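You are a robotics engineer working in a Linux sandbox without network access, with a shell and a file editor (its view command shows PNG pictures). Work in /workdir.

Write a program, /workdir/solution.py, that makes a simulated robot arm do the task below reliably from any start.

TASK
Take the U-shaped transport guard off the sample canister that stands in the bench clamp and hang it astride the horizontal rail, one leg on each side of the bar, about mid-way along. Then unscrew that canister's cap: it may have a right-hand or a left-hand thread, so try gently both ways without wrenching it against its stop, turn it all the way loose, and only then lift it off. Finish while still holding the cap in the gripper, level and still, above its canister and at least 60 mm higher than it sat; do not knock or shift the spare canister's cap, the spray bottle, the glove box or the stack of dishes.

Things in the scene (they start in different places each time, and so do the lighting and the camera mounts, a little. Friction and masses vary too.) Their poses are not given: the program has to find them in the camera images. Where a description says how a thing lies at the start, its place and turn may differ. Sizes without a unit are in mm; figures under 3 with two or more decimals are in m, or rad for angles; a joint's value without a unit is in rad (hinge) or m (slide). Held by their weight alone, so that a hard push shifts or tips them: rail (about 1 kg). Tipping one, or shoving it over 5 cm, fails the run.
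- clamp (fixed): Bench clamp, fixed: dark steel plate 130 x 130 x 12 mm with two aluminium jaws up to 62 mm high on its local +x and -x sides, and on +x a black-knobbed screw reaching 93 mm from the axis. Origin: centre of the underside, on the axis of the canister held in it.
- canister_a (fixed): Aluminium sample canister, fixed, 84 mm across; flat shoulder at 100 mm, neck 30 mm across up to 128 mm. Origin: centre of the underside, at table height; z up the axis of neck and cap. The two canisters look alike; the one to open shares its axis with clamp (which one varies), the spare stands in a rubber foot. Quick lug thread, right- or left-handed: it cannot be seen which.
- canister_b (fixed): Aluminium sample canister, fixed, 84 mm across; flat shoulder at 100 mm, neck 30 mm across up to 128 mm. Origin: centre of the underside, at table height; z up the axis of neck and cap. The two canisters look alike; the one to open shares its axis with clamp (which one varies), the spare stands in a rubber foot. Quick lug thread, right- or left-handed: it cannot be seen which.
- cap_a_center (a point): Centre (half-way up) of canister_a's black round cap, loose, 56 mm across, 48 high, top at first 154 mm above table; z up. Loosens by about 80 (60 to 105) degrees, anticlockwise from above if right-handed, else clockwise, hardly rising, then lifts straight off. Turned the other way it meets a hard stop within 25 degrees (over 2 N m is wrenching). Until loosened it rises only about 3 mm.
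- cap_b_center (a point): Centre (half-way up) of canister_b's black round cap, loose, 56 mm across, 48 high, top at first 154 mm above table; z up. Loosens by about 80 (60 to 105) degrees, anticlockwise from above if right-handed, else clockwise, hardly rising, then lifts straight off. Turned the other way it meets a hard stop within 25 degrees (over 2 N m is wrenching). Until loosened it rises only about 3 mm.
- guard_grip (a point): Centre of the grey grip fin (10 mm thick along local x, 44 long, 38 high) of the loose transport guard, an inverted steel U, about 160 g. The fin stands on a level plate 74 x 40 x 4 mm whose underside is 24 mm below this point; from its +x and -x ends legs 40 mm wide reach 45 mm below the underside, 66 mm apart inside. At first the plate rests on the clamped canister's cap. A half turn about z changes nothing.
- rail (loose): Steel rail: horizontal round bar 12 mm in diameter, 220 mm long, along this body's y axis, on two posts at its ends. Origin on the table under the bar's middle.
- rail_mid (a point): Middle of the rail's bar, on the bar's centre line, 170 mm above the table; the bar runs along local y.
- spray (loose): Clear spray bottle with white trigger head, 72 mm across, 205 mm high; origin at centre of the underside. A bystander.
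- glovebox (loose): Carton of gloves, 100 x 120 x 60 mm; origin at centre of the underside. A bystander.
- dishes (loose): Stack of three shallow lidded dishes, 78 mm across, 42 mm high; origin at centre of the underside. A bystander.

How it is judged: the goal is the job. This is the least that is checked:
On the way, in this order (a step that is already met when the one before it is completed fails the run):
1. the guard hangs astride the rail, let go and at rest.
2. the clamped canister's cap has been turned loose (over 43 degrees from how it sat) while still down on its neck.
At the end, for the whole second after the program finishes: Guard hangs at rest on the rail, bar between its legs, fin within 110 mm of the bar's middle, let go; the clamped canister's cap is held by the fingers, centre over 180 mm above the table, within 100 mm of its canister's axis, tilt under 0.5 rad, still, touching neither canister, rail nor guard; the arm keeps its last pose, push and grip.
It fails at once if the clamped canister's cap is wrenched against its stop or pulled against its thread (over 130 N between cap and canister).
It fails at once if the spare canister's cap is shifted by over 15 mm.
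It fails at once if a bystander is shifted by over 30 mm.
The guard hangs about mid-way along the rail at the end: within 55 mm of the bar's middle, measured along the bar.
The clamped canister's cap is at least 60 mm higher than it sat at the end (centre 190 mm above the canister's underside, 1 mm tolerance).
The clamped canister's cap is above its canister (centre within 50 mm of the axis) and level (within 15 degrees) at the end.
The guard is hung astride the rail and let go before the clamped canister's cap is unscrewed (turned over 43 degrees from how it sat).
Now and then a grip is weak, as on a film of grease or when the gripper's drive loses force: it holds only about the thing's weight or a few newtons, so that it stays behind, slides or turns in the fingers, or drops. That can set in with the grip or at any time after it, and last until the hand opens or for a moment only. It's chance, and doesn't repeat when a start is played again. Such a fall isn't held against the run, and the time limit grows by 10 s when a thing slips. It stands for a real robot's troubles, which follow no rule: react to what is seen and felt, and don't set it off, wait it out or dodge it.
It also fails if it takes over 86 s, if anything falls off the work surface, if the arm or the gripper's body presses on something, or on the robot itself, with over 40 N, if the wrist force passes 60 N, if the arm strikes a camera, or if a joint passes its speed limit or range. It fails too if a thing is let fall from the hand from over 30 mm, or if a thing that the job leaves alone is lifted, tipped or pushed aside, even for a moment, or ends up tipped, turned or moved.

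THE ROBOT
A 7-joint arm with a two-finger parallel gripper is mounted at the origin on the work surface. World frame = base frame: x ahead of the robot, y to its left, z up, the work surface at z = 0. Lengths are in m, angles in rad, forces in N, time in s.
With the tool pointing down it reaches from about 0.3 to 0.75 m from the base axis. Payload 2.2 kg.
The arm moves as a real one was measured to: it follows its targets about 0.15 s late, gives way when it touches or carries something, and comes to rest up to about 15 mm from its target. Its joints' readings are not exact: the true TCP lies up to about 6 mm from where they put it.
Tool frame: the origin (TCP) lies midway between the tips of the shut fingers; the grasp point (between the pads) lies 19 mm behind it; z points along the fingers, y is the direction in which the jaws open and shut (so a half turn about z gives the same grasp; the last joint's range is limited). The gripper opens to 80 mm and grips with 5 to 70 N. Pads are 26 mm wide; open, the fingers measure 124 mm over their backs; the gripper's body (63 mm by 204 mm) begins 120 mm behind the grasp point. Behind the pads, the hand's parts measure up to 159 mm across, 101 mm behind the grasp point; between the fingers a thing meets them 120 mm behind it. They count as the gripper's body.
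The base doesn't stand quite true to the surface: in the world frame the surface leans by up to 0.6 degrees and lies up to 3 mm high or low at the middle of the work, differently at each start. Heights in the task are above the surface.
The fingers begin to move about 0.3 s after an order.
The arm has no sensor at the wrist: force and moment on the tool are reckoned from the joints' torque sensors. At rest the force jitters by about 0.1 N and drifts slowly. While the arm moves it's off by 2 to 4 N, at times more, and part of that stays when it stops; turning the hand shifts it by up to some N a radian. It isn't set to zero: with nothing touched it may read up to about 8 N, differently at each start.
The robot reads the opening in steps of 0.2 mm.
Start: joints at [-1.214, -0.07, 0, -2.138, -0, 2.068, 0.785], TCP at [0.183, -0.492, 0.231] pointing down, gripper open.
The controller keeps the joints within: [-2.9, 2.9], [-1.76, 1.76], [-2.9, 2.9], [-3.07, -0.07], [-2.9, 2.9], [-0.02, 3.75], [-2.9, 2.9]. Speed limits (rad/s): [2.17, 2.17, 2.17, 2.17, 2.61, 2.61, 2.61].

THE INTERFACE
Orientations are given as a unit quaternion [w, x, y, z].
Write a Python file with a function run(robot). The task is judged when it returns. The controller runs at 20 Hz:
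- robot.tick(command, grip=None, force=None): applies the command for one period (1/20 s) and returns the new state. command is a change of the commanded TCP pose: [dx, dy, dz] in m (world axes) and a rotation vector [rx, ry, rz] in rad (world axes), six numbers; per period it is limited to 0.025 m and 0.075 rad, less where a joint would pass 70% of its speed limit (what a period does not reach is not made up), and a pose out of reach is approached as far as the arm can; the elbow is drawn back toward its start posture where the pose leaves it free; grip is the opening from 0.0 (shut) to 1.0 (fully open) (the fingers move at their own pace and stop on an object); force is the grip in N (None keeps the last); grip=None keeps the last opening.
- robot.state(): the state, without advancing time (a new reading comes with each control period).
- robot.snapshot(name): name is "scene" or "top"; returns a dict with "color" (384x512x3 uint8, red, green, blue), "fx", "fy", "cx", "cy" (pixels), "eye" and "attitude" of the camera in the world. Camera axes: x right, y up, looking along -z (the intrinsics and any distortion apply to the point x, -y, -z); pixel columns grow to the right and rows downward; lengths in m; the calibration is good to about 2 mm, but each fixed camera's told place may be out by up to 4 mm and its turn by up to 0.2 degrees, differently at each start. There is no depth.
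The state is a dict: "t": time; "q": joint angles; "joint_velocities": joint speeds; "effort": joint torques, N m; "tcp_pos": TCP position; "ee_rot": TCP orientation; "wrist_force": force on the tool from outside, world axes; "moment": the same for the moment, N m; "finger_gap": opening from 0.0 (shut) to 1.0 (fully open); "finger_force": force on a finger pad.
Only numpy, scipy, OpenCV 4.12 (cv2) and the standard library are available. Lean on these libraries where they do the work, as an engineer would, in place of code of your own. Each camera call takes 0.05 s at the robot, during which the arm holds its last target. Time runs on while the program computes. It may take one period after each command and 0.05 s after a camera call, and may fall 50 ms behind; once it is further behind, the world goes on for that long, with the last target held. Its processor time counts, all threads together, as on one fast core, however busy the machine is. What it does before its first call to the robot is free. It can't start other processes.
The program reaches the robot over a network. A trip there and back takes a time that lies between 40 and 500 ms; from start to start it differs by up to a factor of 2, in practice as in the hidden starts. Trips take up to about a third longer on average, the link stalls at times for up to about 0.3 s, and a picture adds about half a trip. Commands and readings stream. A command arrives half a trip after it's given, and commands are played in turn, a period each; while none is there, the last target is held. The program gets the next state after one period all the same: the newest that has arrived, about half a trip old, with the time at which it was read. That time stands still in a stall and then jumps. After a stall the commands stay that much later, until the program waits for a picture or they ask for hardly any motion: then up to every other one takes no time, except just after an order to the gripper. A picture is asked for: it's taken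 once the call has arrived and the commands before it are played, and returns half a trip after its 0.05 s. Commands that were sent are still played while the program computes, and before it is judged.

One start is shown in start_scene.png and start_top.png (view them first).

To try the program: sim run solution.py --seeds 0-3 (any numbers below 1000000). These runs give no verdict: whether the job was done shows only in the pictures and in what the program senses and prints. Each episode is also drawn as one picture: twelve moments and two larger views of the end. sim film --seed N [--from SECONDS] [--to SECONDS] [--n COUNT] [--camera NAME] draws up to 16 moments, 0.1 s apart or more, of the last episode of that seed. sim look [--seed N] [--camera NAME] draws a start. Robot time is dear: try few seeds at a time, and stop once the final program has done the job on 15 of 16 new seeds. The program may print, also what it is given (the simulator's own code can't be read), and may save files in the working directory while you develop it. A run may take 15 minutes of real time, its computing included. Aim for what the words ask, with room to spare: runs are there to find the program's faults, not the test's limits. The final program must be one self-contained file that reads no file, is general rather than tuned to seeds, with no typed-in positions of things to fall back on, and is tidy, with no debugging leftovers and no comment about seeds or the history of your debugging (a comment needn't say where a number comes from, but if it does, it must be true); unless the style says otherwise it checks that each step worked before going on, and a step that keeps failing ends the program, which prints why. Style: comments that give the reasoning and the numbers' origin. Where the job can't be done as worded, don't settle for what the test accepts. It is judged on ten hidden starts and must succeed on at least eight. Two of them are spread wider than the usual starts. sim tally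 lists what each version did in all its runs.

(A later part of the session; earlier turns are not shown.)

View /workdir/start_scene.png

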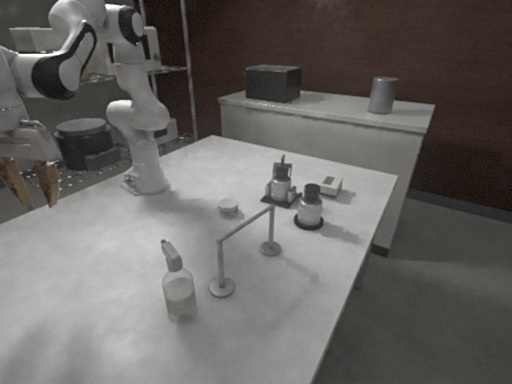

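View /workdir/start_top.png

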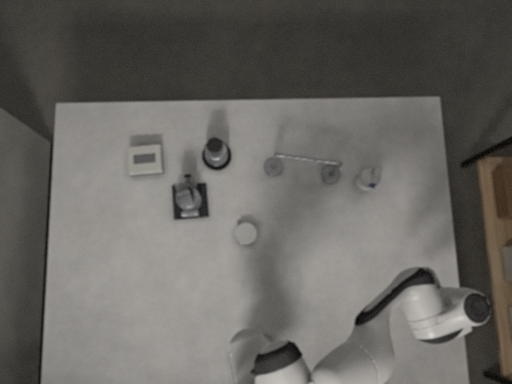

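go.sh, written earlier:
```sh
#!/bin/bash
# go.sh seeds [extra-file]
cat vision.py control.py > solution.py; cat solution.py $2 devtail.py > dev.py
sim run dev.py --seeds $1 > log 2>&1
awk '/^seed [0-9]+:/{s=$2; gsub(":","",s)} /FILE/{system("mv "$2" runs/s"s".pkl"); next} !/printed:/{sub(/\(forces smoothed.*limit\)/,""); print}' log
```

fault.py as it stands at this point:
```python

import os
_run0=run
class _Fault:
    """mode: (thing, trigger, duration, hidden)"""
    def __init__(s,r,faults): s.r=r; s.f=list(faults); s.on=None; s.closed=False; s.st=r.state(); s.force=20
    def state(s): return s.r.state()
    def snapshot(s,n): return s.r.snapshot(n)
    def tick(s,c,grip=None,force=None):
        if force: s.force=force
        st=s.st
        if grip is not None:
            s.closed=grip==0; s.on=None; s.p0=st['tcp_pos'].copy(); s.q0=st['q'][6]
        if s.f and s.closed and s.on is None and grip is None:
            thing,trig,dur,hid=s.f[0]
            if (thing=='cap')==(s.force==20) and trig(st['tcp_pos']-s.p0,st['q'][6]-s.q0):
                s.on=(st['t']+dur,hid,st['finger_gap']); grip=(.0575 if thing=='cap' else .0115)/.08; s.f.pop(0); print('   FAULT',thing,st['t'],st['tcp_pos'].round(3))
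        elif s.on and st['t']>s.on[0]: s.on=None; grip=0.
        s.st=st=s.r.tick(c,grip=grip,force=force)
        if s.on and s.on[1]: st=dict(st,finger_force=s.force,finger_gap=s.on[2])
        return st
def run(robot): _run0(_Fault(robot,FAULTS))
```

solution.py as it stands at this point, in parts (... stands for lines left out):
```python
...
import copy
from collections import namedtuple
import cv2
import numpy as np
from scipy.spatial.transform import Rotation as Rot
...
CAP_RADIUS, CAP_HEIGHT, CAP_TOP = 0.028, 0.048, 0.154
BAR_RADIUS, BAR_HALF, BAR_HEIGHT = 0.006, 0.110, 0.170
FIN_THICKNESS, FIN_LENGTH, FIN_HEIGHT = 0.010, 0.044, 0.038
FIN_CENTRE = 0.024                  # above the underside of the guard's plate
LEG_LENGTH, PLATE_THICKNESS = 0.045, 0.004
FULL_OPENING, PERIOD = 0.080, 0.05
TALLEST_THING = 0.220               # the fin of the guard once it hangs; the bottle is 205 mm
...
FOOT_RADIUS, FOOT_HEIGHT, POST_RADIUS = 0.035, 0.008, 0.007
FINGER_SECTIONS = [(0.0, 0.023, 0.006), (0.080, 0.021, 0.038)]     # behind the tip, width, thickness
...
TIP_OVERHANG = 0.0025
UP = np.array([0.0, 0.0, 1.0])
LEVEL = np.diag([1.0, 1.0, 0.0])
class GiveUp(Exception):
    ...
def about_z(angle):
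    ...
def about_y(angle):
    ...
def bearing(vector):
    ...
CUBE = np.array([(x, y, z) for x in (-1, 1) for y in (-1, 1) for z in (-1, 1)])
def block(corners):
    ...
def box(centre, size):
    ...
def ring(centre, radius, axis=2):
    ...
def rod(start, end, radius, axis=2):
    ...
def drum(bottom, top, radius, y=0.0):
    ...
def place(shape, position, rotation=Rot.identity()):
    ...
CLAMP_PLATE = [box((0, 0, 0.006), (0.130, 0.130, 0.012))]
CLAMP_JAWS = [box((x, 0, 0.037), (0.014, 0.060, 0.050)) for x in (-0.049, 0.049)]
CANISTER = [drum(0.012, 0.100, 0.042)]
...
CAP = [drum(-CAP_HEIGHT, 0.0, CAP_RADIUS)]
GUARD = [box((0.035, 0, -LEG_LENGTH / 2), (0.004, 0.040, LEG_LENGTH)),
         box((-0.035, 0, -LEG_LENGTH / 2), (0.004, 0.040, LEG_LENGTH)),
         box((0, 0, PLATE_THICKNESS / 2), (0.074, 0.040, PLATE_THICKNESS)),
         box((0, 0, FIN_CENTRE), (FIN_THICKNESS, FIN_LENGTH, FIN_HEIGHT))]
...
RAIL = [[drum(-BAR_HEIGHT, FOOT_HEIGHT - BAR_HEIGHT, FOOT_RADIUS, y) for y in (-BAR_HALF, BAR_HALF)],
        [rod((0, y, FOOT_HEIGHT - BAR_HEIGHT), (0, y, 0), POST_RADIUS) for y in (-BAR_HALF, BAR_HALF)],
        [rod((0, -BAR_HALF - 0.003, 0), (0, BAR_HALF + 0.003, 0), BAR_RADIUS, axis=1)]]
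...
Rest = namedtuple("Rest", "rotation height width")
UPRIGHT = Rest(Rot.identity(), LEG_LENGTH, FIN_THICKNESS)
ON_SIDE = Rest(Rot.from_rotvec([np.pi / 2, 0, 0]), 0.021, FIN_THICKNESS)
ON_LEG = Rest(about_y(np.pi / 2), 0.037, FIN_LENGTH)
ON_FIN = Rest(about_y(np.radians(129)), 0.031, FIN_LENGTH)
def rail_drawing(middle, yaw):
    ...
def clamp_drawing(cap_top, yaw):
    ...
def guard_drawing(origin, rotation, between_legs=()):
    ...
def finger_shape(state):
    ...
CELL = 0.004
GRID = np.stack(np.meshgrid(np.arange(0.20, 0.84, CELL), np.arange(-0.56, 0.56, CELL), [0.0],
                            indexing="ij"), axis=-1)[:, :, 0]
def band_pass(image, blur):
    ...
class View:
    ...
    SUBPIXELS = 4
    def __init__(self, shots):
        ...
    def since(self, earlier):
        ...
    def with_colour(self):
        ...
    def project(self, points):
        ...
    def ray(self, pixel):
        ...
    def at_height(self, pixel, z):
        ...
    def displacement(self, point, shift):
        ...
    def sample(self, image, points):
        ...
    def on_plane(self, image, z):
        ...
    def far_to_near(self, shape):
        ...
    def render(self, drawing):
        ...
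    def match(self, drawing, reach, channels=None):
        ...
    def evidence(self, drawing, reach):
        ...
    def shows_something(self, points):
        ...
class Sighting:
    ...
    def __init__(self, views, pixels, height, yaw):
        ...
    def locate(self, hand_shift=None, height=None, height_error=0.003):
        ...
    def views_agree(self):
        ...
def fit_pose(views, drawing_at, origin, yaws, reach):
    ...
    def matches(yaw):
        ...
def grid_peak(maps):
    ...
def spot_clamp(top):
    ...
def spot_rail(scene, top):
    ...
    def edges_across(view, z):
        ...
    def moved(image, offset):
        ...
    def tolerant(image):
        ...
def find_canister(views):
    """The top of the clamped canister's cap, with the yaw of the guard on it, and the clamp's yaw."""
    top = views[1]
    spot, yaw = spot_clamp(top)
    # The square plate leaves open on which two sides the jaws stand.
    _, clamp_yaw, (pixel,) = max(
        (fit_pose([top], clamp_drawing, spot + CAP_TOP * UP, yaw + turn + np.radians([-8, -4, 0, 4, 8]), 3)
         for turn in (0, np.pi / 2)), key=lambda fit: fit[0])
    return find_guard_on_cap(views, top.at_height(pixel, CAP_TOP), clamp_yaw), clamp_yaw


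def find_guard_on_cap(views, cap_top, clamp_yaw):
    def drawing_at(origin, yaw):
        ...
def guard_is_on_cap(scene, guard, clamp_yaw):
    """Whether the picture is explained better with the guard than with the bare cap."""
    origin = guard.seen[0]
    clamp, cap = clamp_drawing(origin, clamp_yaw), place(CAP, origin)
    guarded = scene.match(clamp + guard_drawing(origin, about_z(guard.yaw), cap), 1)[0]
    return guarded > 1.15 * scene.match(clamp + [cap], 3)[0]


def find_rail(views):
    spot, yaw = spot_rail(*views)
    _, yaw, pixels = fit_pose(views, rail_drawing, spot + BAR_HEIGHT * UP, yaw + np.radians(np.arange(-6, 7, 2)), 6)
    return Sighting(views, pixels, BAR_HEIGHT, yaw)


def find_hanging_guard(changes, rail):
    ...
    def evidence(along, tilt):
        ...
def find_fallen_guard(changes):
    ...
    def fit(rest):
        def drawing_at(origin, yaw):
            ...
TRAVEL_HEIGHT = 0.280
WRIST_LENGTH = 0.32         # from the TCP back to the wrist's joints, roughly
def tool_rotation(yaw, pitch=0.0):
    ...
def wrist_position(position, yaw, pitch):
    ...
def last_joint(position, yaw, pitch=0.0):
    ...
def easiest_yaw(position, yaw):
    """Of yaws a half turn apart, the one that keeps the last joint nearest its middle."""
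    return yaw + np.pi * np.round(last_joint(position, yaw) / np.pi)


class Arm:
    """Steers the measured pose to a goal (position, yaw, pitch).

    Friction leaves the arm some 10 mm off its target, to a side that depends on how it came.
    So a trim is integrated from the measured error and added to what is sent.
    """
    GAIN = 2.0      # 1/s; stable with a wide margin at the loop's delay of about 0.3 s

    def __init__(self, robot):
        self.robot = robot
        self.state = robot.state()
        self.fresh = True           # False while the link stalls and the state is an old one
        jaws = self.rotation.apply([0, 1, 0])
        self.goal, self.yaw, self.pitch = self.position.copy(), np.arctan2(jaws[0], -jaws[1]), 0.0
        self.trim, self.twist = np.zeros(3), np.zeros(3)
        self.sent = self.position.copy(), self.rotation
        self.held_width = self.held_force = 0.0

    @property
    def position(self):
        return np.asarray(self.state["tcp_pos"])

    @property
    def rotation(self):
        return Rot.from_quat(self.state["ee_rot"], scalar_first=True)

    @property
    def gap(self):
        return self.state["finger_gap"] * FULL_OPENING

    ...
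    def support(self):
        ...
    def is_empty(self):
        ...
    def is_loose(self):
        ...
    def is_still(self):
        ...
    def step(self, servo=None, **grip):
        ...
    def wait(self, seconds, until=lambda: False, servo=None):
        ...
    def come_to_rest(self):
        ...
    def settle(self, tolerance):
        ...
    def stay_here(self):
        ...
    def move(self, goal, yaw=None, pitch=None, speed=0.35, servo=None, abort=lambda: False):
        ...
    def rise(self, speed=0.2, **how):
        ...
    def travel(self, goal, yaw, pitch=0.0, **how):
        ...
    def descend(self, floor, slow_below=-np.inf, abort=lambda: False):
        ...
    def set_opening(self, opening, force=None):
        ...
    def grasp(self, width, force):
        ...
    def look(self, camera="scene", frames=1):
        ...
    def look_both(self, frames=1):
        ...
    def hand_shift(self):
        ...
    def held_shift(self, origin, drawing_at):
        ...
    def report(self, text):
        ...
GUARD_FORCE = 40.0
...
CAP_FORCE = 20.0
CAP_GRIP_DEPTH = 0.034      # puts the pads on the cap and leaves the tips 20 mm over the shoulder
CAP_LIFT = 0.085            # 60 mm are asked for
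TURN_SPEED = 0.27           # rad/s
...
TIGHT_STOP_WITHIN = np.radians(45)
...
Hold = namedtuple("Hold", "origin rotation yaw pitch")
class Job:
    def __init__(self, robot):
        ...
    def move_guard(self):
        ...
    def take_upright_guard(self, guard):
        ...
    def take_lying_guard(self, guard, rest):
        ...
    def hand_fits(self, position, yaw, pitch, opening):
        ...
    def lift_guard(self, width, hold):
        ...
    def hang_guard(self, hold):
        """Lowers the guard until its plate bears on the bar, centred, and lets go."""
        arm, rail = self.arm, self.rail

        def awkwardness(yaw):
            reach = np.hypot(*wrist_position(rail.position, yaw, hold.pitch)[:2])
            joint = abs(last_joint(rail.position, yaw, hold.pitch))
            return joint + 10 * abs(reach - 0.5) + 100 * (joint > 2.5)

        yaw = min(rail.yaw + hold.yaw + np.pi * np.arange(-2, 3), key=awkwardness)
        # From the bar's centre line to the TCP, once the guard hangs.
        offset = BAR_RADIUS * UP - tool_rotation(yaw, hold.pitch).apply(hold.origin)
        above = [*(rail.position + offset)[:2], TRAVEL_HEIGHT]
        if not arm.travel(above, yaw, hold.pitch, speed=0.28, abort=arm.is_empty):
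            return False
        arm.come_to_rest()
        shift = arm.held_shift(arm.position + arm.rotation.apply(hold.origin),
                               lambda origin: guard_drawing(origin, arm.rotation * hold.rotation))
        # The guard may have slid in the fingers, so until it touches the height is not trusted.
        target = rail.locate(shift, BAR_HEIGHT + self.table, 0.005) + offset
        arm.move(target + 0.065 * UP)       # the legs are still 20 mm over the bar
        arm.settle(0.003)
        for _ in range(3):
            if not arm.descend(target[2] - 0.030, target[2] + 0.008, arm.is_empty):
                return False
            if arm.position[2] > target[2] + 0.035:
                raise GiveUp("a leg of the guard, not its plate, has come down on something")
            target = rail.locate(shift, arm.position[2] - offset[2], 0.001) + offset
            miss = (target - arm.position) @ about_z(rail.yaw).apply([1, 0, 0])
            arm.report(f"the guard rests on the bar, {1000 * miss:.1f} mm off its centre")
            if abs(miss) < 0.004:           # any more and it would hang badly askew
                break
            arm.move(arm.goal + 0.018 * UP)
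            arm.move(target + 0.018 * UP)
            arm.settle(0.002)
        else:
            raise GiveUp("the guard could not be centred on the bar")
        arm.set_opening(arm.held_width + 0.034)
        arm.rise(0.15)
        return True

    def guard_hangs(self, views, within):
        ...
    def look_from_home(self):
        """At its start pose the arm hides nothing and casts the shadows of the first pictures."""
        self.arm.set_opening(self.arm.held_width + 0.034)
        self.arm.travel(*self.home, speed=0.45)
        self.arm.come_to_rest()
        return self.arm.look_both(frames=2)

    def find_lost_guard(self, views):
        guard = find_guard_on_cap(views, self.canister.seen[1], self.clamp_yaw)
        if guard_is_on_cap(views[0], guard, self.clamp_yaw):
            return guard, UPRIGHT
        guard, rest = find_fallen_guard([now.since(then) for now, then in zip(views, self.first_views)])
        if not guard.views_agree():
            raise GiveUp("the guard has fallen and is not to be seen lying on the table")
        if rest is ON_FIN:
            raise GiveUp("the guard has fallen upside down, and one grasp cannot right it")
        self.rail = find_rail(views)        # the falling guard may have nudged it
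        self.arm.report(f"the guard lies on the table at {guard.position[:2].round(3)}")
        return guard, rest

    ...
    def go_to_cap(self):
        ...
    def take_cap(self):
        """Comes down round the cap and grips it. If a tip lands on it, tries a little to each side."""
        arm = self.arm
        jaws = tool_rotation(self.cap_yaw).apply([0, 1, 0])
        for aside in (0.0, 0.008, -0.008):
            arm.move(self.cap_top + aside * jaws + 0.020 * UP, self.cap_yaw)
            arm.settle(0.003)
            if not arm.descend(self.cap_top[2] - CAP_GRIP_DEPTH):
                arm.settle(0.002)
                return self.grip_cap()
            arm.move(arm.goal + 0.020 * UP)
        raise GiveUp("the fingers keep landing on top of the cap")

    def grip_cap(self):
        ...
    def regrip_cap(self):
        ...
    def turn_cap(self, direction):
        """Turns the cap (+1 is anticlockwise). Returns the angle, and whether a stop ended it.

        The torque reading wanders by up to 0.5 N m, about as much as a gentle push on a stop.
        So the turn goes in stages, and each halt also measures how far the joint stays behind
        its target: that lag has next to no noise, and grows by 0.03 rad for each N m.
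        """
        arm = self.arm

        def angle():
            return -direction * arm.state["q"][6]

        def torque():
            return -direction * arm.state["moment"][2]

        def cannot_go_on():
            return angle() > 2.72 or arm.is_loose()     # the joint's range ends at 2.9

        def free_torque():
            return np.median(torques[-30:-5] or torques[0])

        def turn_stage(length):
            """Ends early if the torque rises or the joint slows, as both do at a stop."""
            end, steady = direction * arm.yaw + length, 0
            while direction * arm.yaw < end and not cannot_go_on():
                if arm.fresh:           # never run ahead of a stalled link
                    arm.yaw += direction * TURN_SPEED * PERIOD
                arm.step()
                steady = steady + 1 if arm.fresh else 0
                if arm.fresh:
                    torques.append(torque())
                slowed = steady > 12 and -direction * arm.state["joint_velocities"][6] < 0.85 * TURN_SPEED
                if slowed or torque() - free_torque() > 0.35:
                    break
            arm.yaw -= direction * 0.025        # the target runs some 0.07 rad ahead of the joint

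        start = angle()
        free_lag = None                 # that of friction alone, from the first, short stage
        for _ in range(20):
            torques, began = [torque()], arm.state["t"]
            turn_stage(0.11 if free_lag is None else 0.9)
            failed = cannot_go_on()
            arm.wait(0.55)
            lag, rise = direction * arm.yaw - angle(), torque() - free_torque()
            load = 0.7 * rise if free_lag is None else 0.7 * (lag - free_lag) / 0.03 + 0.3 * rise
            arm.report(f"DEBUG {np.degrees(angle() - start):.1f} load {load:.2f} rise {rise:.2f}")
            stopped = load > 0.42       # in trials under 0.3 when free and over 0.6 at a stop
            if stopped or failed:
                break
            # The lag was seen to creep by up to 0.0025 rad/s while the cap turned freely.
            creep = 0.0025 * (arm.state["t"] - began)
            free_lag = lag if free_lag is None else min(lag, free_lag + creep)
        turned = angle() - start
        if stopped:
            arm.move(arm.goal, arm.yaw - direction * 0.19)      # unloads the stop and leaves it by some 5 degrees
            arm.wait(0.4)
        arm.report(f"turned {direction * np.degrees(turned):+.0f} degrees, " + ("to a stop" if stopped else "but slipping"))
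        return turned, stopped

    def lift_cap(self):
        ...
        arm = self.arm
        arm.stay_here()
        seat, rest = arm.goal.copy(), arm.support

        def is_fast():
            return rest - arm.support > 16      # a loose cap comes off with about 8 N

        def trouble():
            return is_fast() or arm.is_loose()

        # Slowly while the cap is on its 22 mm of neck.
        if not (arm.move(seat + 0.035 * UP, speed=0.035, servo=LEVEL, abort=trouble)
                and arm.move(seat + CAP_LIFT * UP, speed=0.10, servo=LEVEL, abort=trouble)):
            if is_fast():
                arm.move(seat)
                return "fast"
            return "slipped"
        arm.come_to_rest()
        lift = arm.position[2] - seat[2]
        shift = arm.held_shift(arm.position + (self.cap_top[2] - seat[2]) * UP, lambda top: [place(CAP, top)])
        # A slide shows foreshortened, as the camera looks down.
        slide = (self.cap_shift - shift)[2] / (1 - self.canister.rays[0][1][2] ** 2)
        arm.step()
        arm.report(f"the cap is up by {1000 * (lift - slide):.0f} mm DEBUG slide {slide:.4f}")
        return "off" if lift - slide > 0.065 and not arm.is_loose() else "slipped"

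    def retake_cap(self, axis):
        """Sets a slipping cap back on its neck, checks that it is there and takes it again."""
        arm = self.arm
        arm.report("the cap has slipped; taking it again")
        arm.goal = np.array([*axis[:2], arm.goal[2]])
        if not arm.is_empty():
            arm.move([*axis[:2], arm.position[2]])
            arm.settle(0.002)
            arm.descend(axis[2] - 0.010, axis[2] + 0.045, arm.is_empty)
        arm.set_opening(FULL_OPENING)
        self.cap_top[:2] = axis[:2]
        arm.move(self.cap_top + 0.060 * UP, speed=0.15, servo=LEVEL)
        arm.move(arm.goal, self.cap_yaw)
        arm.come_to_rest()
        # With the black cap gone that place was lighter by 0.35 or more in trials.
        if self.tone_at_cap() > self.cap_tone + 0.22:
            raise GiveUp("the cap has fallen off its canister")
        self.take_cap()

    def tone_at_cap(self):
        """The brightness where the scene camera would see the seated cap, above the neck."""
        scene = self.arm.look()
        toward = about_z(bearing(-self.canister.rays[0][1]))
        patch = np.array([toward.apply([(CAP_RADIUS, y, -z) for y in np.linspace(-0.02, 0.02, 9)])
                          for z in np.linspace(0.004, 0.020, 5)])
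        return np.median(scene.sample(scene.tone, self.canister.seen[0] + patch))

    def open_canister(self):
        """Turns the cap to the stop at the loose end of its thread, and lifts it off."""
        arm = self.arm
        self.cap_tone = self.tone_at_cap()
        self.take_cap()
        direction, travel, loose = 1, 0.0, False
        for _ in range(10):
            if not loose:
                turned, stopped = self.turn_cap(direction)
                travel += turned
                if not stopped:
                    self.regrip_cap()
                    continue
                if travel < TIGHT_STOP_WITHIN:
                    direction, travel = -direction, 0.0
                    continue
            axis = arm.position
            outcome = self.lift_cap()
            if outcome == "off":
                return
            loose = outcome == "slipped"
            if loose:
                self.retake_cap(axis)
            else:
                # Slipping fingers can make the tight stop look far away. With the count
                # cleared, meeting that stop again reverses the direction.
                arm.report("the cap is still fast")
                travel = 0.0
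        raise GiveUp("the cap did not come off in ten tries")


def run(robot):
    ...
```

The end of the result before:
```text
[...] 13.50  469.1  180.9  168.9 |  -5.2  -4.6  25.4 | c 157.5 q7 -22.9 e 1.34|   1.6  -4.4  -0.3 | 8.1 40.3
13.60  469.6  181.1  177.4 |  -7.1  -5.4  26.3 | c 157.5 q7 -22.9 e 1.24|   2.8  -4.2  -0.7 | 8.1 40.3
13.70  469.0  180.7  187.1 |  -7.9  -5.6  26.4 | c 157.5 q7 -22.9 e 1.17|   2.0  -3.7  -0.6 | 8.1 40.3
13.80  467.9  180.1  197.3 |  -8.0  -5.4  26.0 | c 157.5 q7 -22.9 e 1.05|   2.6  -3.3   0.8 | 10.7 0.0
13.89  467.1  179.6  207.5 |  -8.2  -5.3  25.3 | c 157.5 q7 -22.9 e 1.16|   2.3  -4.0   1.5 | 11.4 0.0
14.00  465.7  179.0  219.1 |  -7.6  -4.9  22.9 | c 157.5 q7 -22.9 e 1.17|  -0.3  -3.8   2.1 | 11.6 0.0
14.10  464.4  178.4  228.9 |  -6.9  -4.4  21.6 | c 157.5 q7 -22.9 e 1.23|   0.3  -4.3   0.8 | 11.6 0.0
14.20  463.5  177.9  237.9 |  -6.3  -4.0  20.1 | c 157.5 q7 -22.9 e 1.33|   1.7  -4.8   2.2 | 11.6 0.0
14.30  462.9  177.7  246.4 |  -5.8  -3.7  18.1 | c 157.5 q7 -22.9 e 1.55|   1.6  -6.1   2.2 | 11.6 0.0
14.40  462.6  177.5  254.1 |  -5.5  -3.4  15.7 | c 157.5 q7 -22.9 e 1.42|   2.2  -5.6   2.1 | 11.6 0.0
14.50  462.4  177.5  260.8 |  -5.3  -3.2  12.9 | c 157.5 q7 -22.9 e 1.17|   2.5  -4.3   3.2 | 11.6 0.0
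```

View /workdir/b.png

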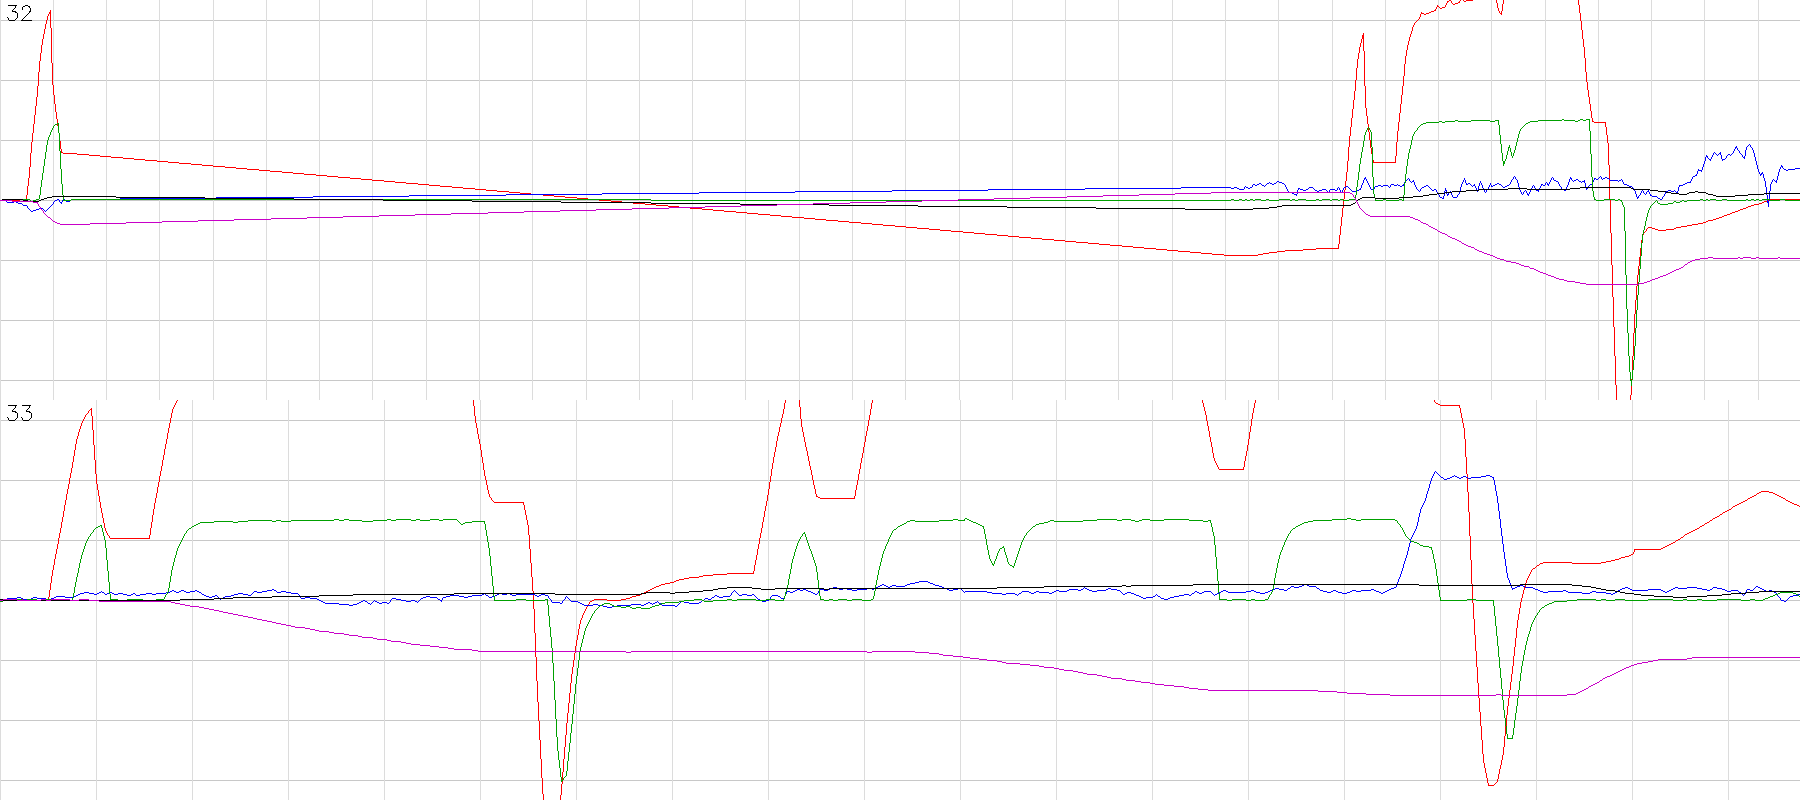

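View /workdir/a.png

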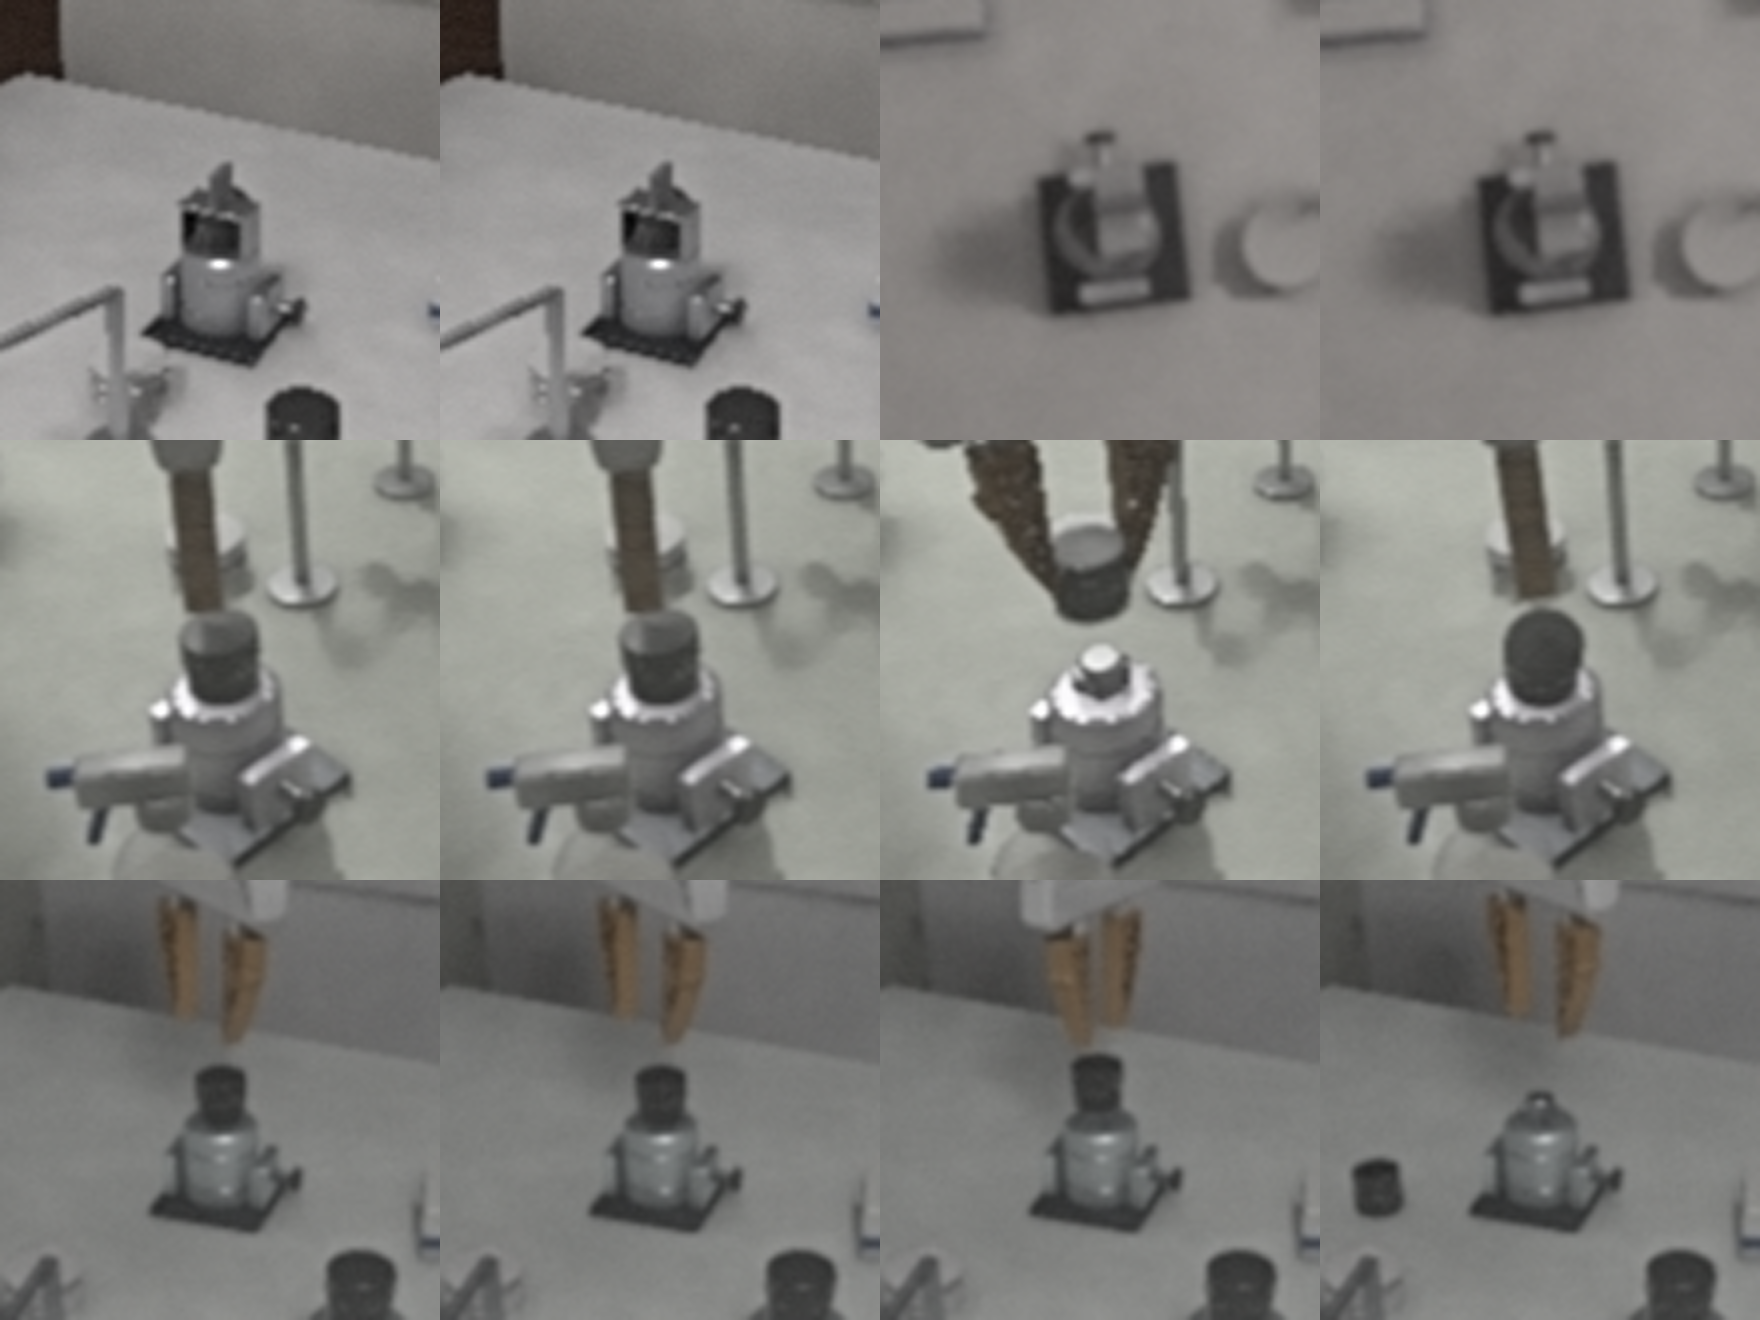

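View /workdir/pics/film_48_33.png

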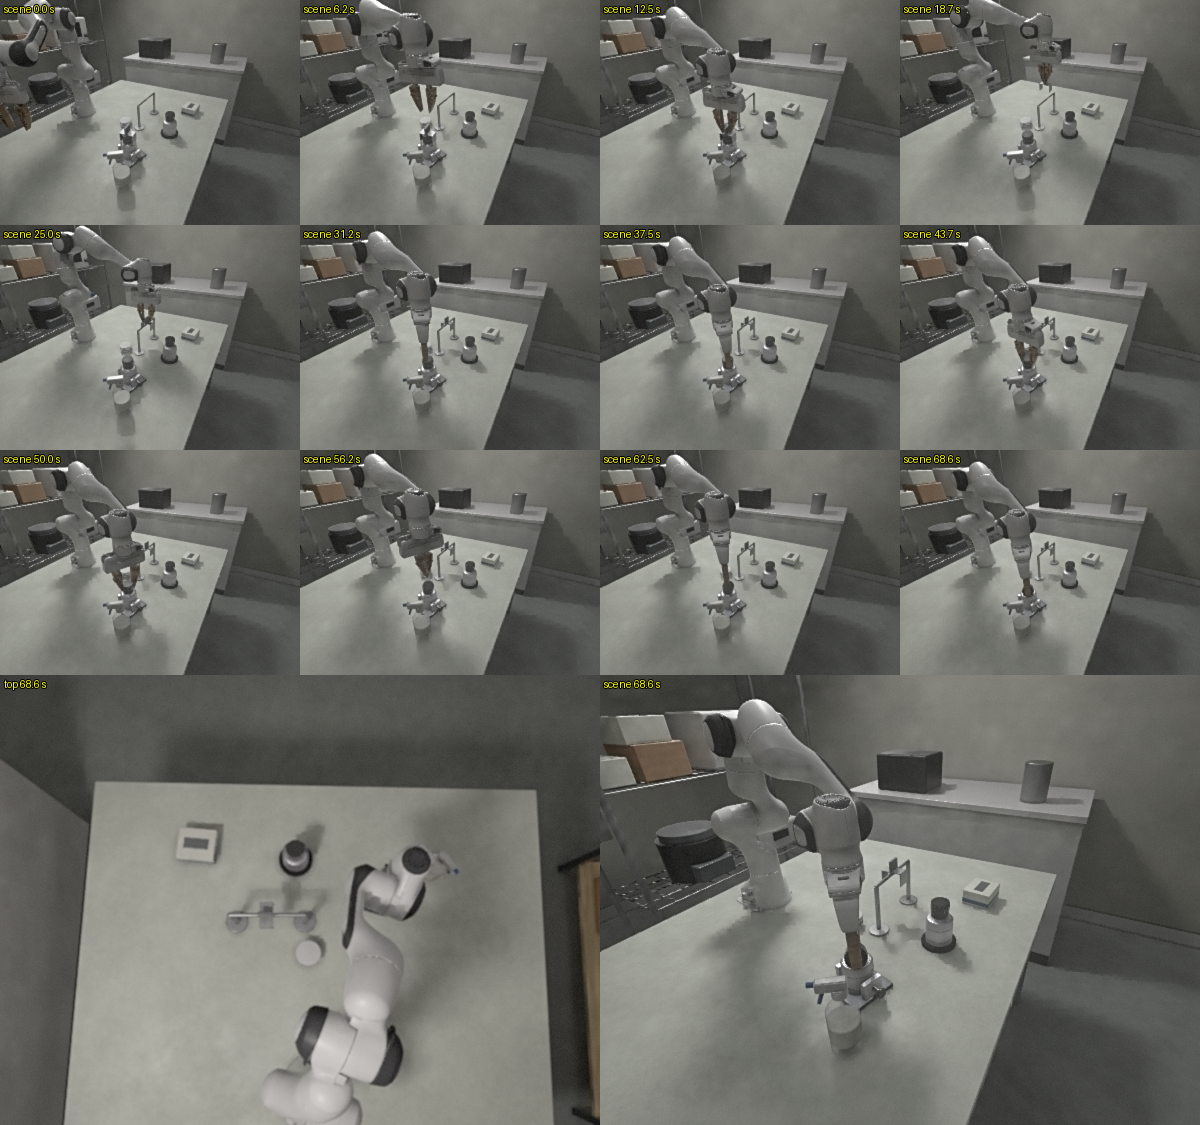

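```bash
cd /workdir; cat > t14.py <<'E'
import pickle,sys,numpy as np
from scipy.spatial.transform import Rotation as Rot
for sd in sys.argv[1:]:
    L,S=pickle.load(open(f'runs/s{sd}.pkl','rb')); L=[l for l in L if .6<l['finger_gap']<.72 and l['finger_force']>3]
    H=np.unwrap([np.arctan2(*(Rot.from_quat(l['ee_rot'],scalar_first=True).apply([0,1,0])[:2]*[1,-1])) for l in L]); c=np.array([l['c'][5] for l in L]); q=np.array([l['q'][6] for l in L]); o=[]
    for i in range(10,len(L)-1):
        if np.ptp(c[i-8:i+1])<1e-6 and abs(c[i+1]-c[i])>1e-4 and L[i]['t']-L[0]['t']>.7: o.append('%4.0f: %5.2f %5.2f'%(np.degrees(H[i]-H[0]),(c[i]-c[0]+q[i]-q[0])/.03,(c[i]-c[0]-H[i]+H[0])/.03))
    print(sd,' |'.join(o))
E
python3 t14.py 5 6 11 12 13 14 15 16 31 33 34
```

```text
5    5:  0.35  0.30 |  55:  0.66  0.47 |  73:  0.69  0.46 |  73:  0.22 -0.01 |  73: -0.16 -0.39 |  73: -0.55 -0.77 |  73: -0.48 -0.71 | 115:  0.79  0.44 | 107: -0.75 -1.09
6    1:  1.60  1.22 |  11:  2.32  1.91 |   4:  0.25 -0.16 | -29:  0.44  0.02 | -45:  0.39 -0.07 | -53:  0.46 -0.01 | -94:  0.46 -0.06 |-102:  0.48 -0.03 |-127: -0.61 -1.22 |-124:  1.86  1.15
11    4:  1.30  1.10 |  13:  2.34  2.21 |   6: -0.27 -0.43 |   0:  0.15 -0.01 | -50:  0.28 -0.09 |-100:  0.37 -0.14 |-124: -0.40 -0.98 |-117:  1.87  1.34
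12    3:  0.01  0.04 |  13: -0.33 -0.24 |  33: -0.32 -0.19 |  62: -0.14 -0.01 | 117:  1.07  1.17 | 113: -1.46 -1.16
13    6: -0.12 -0.07 |  56: -0.15 -0.06 |  96: -0.11 -0.04 | 121:  0.65  0.70 | 114: -1.63 -1.29
14    5:  0.13  0.18 |  55:  0.46  0.27 | 106:  0.66  0.27 | 124:  1.64  1.21 | 117: -1.05 -1.53
15    4:  1.27  1.09 |  11:  2.03  1.89 |   4: -0.12 -0.25 |  -2:  0.12  0.00 | -53:  0.17  0.04 |-103:  0.26  0.05 |-124: -0.44 -0.78 |-117:  1.94  1.32
16    4:  1.07  1.05 |  54:  1.25  1.31 | 104:  1.31  1.36 | 122:  2.56  2.55 | 117: -0.60 -0.62
31    6: -0.12 -0.07 |  15:  0.65  0.89 |   8: -1.71 -1.24 |   2: -1.52 -1.07 | -49: -1.44 -1.04 | -99: -1.41 -0.95 |-120: -2.06 -1.54 |-112:  0.07  0.44 |   0:  0.25  0.17
33    4:  1.03  1.05 |  54:  1.63  1.12 |  46: -0.03 -0.53 |  45:  0.44 -0.20 |  48:  1.69  1.06 |  99:  2.18  1.12 | 122:  3.24  2.14 | 116:  0.49 -0.63
34    4:  1.36  1.09 |  54:  1.34  1.08 | 104:  1.36  1.09 | 120:  2.05  1.72 | 112: -0.02 -0.22
```

```bash
cd /workdir; python3 - <<'E'
s=open('solution.py').read()
def rep(a,b):
    global s
    assert a in s,a
    s=s.replace(a,b)
rep('''        jaws = self.rotation.apply([0, 1, 0])
        self.goal, self.yaw, self.pitch = self.position.copy(), np.arctan2(jaws[0], -jaws[1]), 0.0
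''','''        self.goal, self.yaw, self.pitch = self.position.copy(), bearing(self.rotation.apply([1, 0, 0])), 0.0
''')
rep('''    @property
    def gap(self):''','''    @property
    def yaw_lag(self):
        """How far the measured yaw is behind the one sent."""
        return (self.sent[1] * self.rotation.inv()).as_rotvec()[2]

    @property
    def gap(self):''')
rep("how far the joint stays behind\n        its target: that lag has next to no noise","how far the hand stays behind\n        its target: that lag has little noise")
rep('''            torques, began = [torque()], arm.state["t"]''','''            torques = [torque()]''')
rep("lag, rise = direction * arm.yaw - angle(),","lag, rise = direction * arm.yaw_lag,")
rep("0.7 * (lag - free_lag) / 0.03 + 0.3 * rise","0.6 * (lag - free_lag) / 0.03 + 0.4 * rise")
rep("stopped = load > 0.42       # in trials under 0.3 when free and over 0.6 at a stop","stopped = load > 0.42       # N m; in trials under 0.3 when free and over 0.5 at a stop")
rep('''            # The lag was seen to creep by up to 0.0025 rad/s while the cap turned freely.
            creep = 0.0025 * (arm.state["t"] - began)
            free_lag = lag if free_lag is None else min(lag, free_lag + creep)''','''            # It may creep a little, but a stop that is only just touched must not pass for friction.
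            free_lag = lag if free_lag is None else min(lag, free_lag + 0.004)''')
# guard on cap
a=s.index("    return find_guard_on_cap(views, top.at_height"); b=s.index("def find_rail(")
s=s[:a]+'''    _, yaw, pixels = fit_guard_on_cap(views, top.at_height(pixel, CAP_TOP), clamp_yaw, 0.0)
    return Sighting(views, pixels, CAP_TOP, yaw), clamp_yaw


def fit_guard_on_cap(views, cap_top, clamp_yaw, slid):
    """The legs keep the guard centred across the cap, but it may have `slid` along its fin."""
    def drawing_at(origin, yaw):
        guard = origin + about_z(yaw).apply([0, slid, 0])
        return clamp_drawing(origin, clamp_yaw) + guard_drawing(guard, about_z(yaw), place(CAP, origin))

    return fit_pose(views, drawing_at, cap_top, np.radians(np.arange(-96, 97, 8)), 5)


def find_guard_on_cap(views, cap_top, clamp_yaw):
    """The guard, if it explains the pictures better than the bare cap does; else None."""
    (score, yaw, pixels), slid = max(((fit_guard_on_cap(views, cap_top, clamp_yaw, slid), slid)
                                      for slid in np.linspace(-0.024, 0.024, 7)), key=lambda fit: fit[0][0])
    bare = sum(view.match(clamp_drawing(cap_top, clamp_yaw) + [place(CAP, cap_top)], 5)[0] for view in views)
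    print("DEBUG on cap", round(score / bare, 2), slid, np.degrees(yaw))
    if score < 1.1 * bare:
        return None
    offset = about_z(yaw).apply([0, slid, 0])
    return Sighting(views, [view.project(view.at_height(pixel, CAP_TOP) + offset)
                            for view, pixel in zip(views, pixels)], CAP_TOP, yaw)


'''+s[b:]
rep('''        guard = find_guard_on_cap(views, self.canister.seen[1], self.clamp_yaw)
        if guard_is_on_cap(views[0], guard, self.clamp_yaw):
''','''        guard = find_guard_on_cap(views, self.canister.position, self.clamp_yaw)
        if guard:
''')
# cap lift / retake
a=s.index("        def trouble():"); b=s.index("        arm.come_to_rest()\n        lift =")
s=s[:a]+'''        def trouble():
            # Once the cap is nearly off its 22 mm of neck, going back is no safer than going on.
            return is_fast() or (arm.is_loose() and arm.position[2] < seat[2] + 0.015)

        if not (arm.move(seat + 0.035 * UP, speed=0.035, servo=LEVEL, abort=trouble)
                and arm.move(seat + CAP_LIFT * UP, speed=0.10, servo=LEVEL, abort=trouble)):
            outcome = "fast" if is_fast() else "slipped"
            arm.move(seat if is_fast() else [*seat[:2], arm.position[2]])
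            return outcome
'''+s[b:]
a=s.index("    def retake_cap("); b=s.index("    def tone_at_cap")
s=s[:a]+'''    def retake_cap(self, seat):
        """Sets a slipping cap back on its neck, or sees that it is there, and grips it again."""
        arm = self.arm
        arm.report("the cap has slipped; taking it again")
        self.cap_top[:2] = seat[:2]
        if not arm.is_empty():
            arm.settle(0.002)
            arm.descend(seat[2], seat[2] + 0.045, arm.is_empty)
        dropped = arm.is_empty()
        arm.set_opening(FULL_OPENING)
        if not dropped and not arm.descend(seat[2]):
            arm.settle(0.002)
            return self.grip_cap()
        arm.move(self.cap_top + 0.050 * UP, speed=0.15, servo=LEVEL)
        arm.come_to_rest()
        # With the black cap gone that place was lighter by 0.35 or more in trials.
        if self.tone_at_cap() > self.cap_tone + 0.22:
            raise GiveUp("the cap has fallen off its canister")
        self.take_cap()

'''+s[b:]
rep('''        jaws = tool_rotation(self.cap_yaw).apply([0, 1, 0])
''','''        jaws = tool_rotation(arm.yaw).apply([0, 1, 0])
''')
rep("0.020 * UP, self.cap_yaw)","0.020 * UP)")
rep("            axis = arm.position\n","            seat = arm.position\n"); rep("self.retake_cap(axis)","self.retake_cap(seat)")
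open('solution.py','w').write(s)
E
cat > t15.py <<'E'
from solution import *
import pickle,time
for sd in [20,21,22,23,24,25,30]:
    L,S=pickle.load(open(f'runs/s{sd}.pkl','rb')); B=[View([S[k][1],S[k+1][1]]) for k in(0,2)]; c,cy=find_canister(B)
    N=[View([S[k][1],S[k+1][1]]) for k in(-4,-2)]; t=time.time()
    print(sd); find_guard_on_cap(B,c.position,cy);find_guard_on_cap(N,c.position,cy); 
print(time.time()-t)
E
OPENBLAS_NUM_THREADS=1 python3 t15.py
sed -i "s/trig(st\['tcp_pos'\]-s.p0,st\['q'\]\[6\]-s.q0)/trig(st['tcp_pos']-s.p0,st['q'][6]-s.q0,st['t']-s.t0)/; s/s.q0=st\['q'\]\[6\]$/s.q0=st['q'][6]; s.t0=st['t']/" fault.py
mk(){ (cat fault.py; echo "FAULTS=[$2]") > f_$1.py; }
mk a "('guard',lambda d,q,t:t>1.15,99,0),('cap',lambda d,q,t:abs(q)>.5,99,0),('cap',lambda d,q,t:d[2]>.002,99,0)"
mk c "('guard',lambda d,q,t:d[2]>.001,.6,0),('cap',lambda d,q,t:abs(q)>.02,99,1)"
mk e "('guard',lambda d,q,t:np.hypot(*d[:2])>.17,.6,0)"
./go.sh 35 f_a.py; ./go.sh 30 f_c.py;  ./go.sh 20,36 f_e.py
```

```text
20
DEBUG on cap 1.5 -0.008 -8.024697009439851
DEBUG on cap 0.86 0.024 -46.42784087613562
21
DEBUG on cap 1.53 0.0 -45.402464693299905
DEBUG on cap 0.97 0.024 41.19220940491343
22
DEBUG on cap 1.36 0.0 4.210138508805632
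DEBUG on cap 0.87 0.0 -40.01504355769431
23
DEBUG on cap 1.25 0.008 7.43713059743368
DEBUG on cap 0.86 -0.008 -53.38410794385946
24
DEBUG on cap 1.24 0.0 7.378349909780128
DEBUG on cap 0.92 0.0 20.876679974922972
25
DEBUG on cap 1.45 0.0 6.734515576765261
DEBUG on cap 0.91 0.0 -54.7901816796777
30
DEBUG on cap 1.28 -0.008 -2.375407340559952
DEBUG on cap 1.26 -0.024 10.850650403372574
3.455763578414917
seed 35: ran (74.28 s, 0.47 s of it while the program computed)
  peaks : {'wrist_N': 11.64, 'joint_speed': 0.39}
      0.0 s  canister at [ 0.476 -0.336], rail at [0.386 0.273]
       FAULT guard 12.3833 [ 0.476 -0.339  0.161]
     12.8 s  the guard is slipping; setting it back
     28.7 s  the guard rests on the bar, -0.8 mm off its centre
     35.8 s  the guard hangs still, 0 mm from the bar's middle
     42.2 s  holding the cap; the hand was 0.3 mm off its axis DEBUG [ 0.0003 -0.0001  0.    ]
     43.2 s  DEBUG 4.9 load -0.01 rise -0.01
       FAULT cap 45.0417 [ 0.476 -0.336  0.119]
     46.0 s  DEBUG 37.9 load 0.02 rise -0.03
     46.0 s  turned +38 degrees, but slipping
     50.5 s  holding the cap; the hand was 0.1 mm off its axis DEBUG [ 0.0001 -0.0001  0.    ]
     51.6 s  DEBUG 3.2 load 0.01 rise 0.01
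     55.5 s  DEBUG 53.0 load 0.02 rise 0.01
     58.5 s  DEBUG 85.9 load 0.95 rise 0.76
     59.2 s  turned +86 degrees, to a stop
       FAULT cap 60.2417 [ 0.477 -0.339  0.124]
     62.2 s  the cap is up by 45 mm DEBUG slide 0.0360
     62.2 s  the cap has slipped; taking it again
     69.9 s  holding the cap; the hand was 0.3 mm off its axis DEBUG [-0.0002  0.0002  0.    ]
     72.9 s  the cap is up by 83 mm DEBUG slide -0.0014
     72.9 s  done: the guard is on the rail and the cap is held above its canister
seed 35 drawn, picture: /workdir/pics/film_49_35.png
1 run
seed 30: ran (86.28 s, 1.48 s of it while the program computed)
  peaks : {'wrist_N': 7.04, 'joint_speed': 0.42}
      0.0 s  canister at [0.462 0.179], rail at [ 0.474 -0.173]
       FAULT guard 13.3167 [0.465 0.179 0.16 ]
     14.7 s  the guard is neither in the hand nor on the rail; looking for it
    DEBUG on cap 1.27 -0.024 9.206623868767323
     44.8 s  the guard rests on the bar, 1.3 mm off its centre
     50.7 s  the guard hangs still, 0 mm from the bar's middle
     57.3 s  holding the cap; the hand was 2.4 mm off its axis DEBUG [0.0001 0.0024 0.    ]
       FAULT cap 57.8333 [0.464 0.181 0.119]
     58.3 s  DEBUG 3.4 load 0.03 rise 0.05
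     62.2 s  DEBUG 53.9 load -0.03 rise -0.08
     66.3 s  DEBUG 104.2 load -0.05 rise -0.14
     69.2 s  DEBUG 139.1 load 0.22 rise 0.49
     71.9 s  DEBUG 170.7 load 0.12 rise 0.31
     72.5 s  DEBUG 170.7 load -0.50 rise -0.02
     72.5 s  turned +171 degrees, but slipping
     79.2 s  holding the cap; the hand was 0.6 mm off its axis DEBUG [-0.0001  0.0006  0.    ]
     80.3 s  DEBUG 3.2 load 0.14 rise 0.20
     81.3 s  DEBUG 6.4 load 0.80 rise 0.64
     82.0 s  turned +6 degrees, to a stop
     84.9 s  the cap is up by 84 mm DEBUG slide -0.0027
     84.9 s  done: the guard is on the rail and the cap is held above its canister
seed 30 drawn, picture: /workdir/pics/film_50_30.png
1 run
seed 20: ran (27.84 s, 2.57 s of it while the program computed)
  peaks : {'wrist_N': 6.02, 'joint_speed': 0.33}
      0.0 s  canister at [ 0.453 -0.358], rail at [0.446 0.211]
       FAULT guard 15.7083 [ 0.451 -0.186  0.276]
     16.9 s  the guard is neither in the hand nor on the rail; looking for it
    DEBUG on cap 0.85 -0.024 82.22711775449426
     23.9 s  the guard lies on the table at [ 0.383 -0.029]
     23.9 s  DEBUG fits 334 0.25
     23.9 s  DEBUG fits 409 0.26
     23.9 s  DEBUG fits 535 0.28
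    Giving up: the fallen guard lies where the hand cannot get at it without knocking something.
seed 36: ran (26.68 s, 2.24 s of it while the program computed)
  peaks : {'wrist_N': 7.14, 'joint_speed': 0.28}
      0.0 s  canister at [0.477 0.2  ], rail at [ 0.462 -0.317]
       FAULT guard 17.25 [0.473 0.025 0.274]
     18.5 s  the guard is neither in the hand nor on the rail; looking for it
    DEBUG on cap 0.92 0.016 32.28492018357943
     23.0 s  the guard lies on the table at [ 0.43  -0.138]
     23.0 s  DEBUG fits 123 0.21
     23.0 s  DEBUG fits 145 0.25
     23.0 s  DEBUG fits 192 0.30
    Giving up: the fallen guard lies where the hand cannot get at it without knocking something.
seed 20 drawn, picture: /workdir/pics/film_52_20.png
seed 36 drawn, picture: /workdir/pics/film_52_36.png
2 run
```

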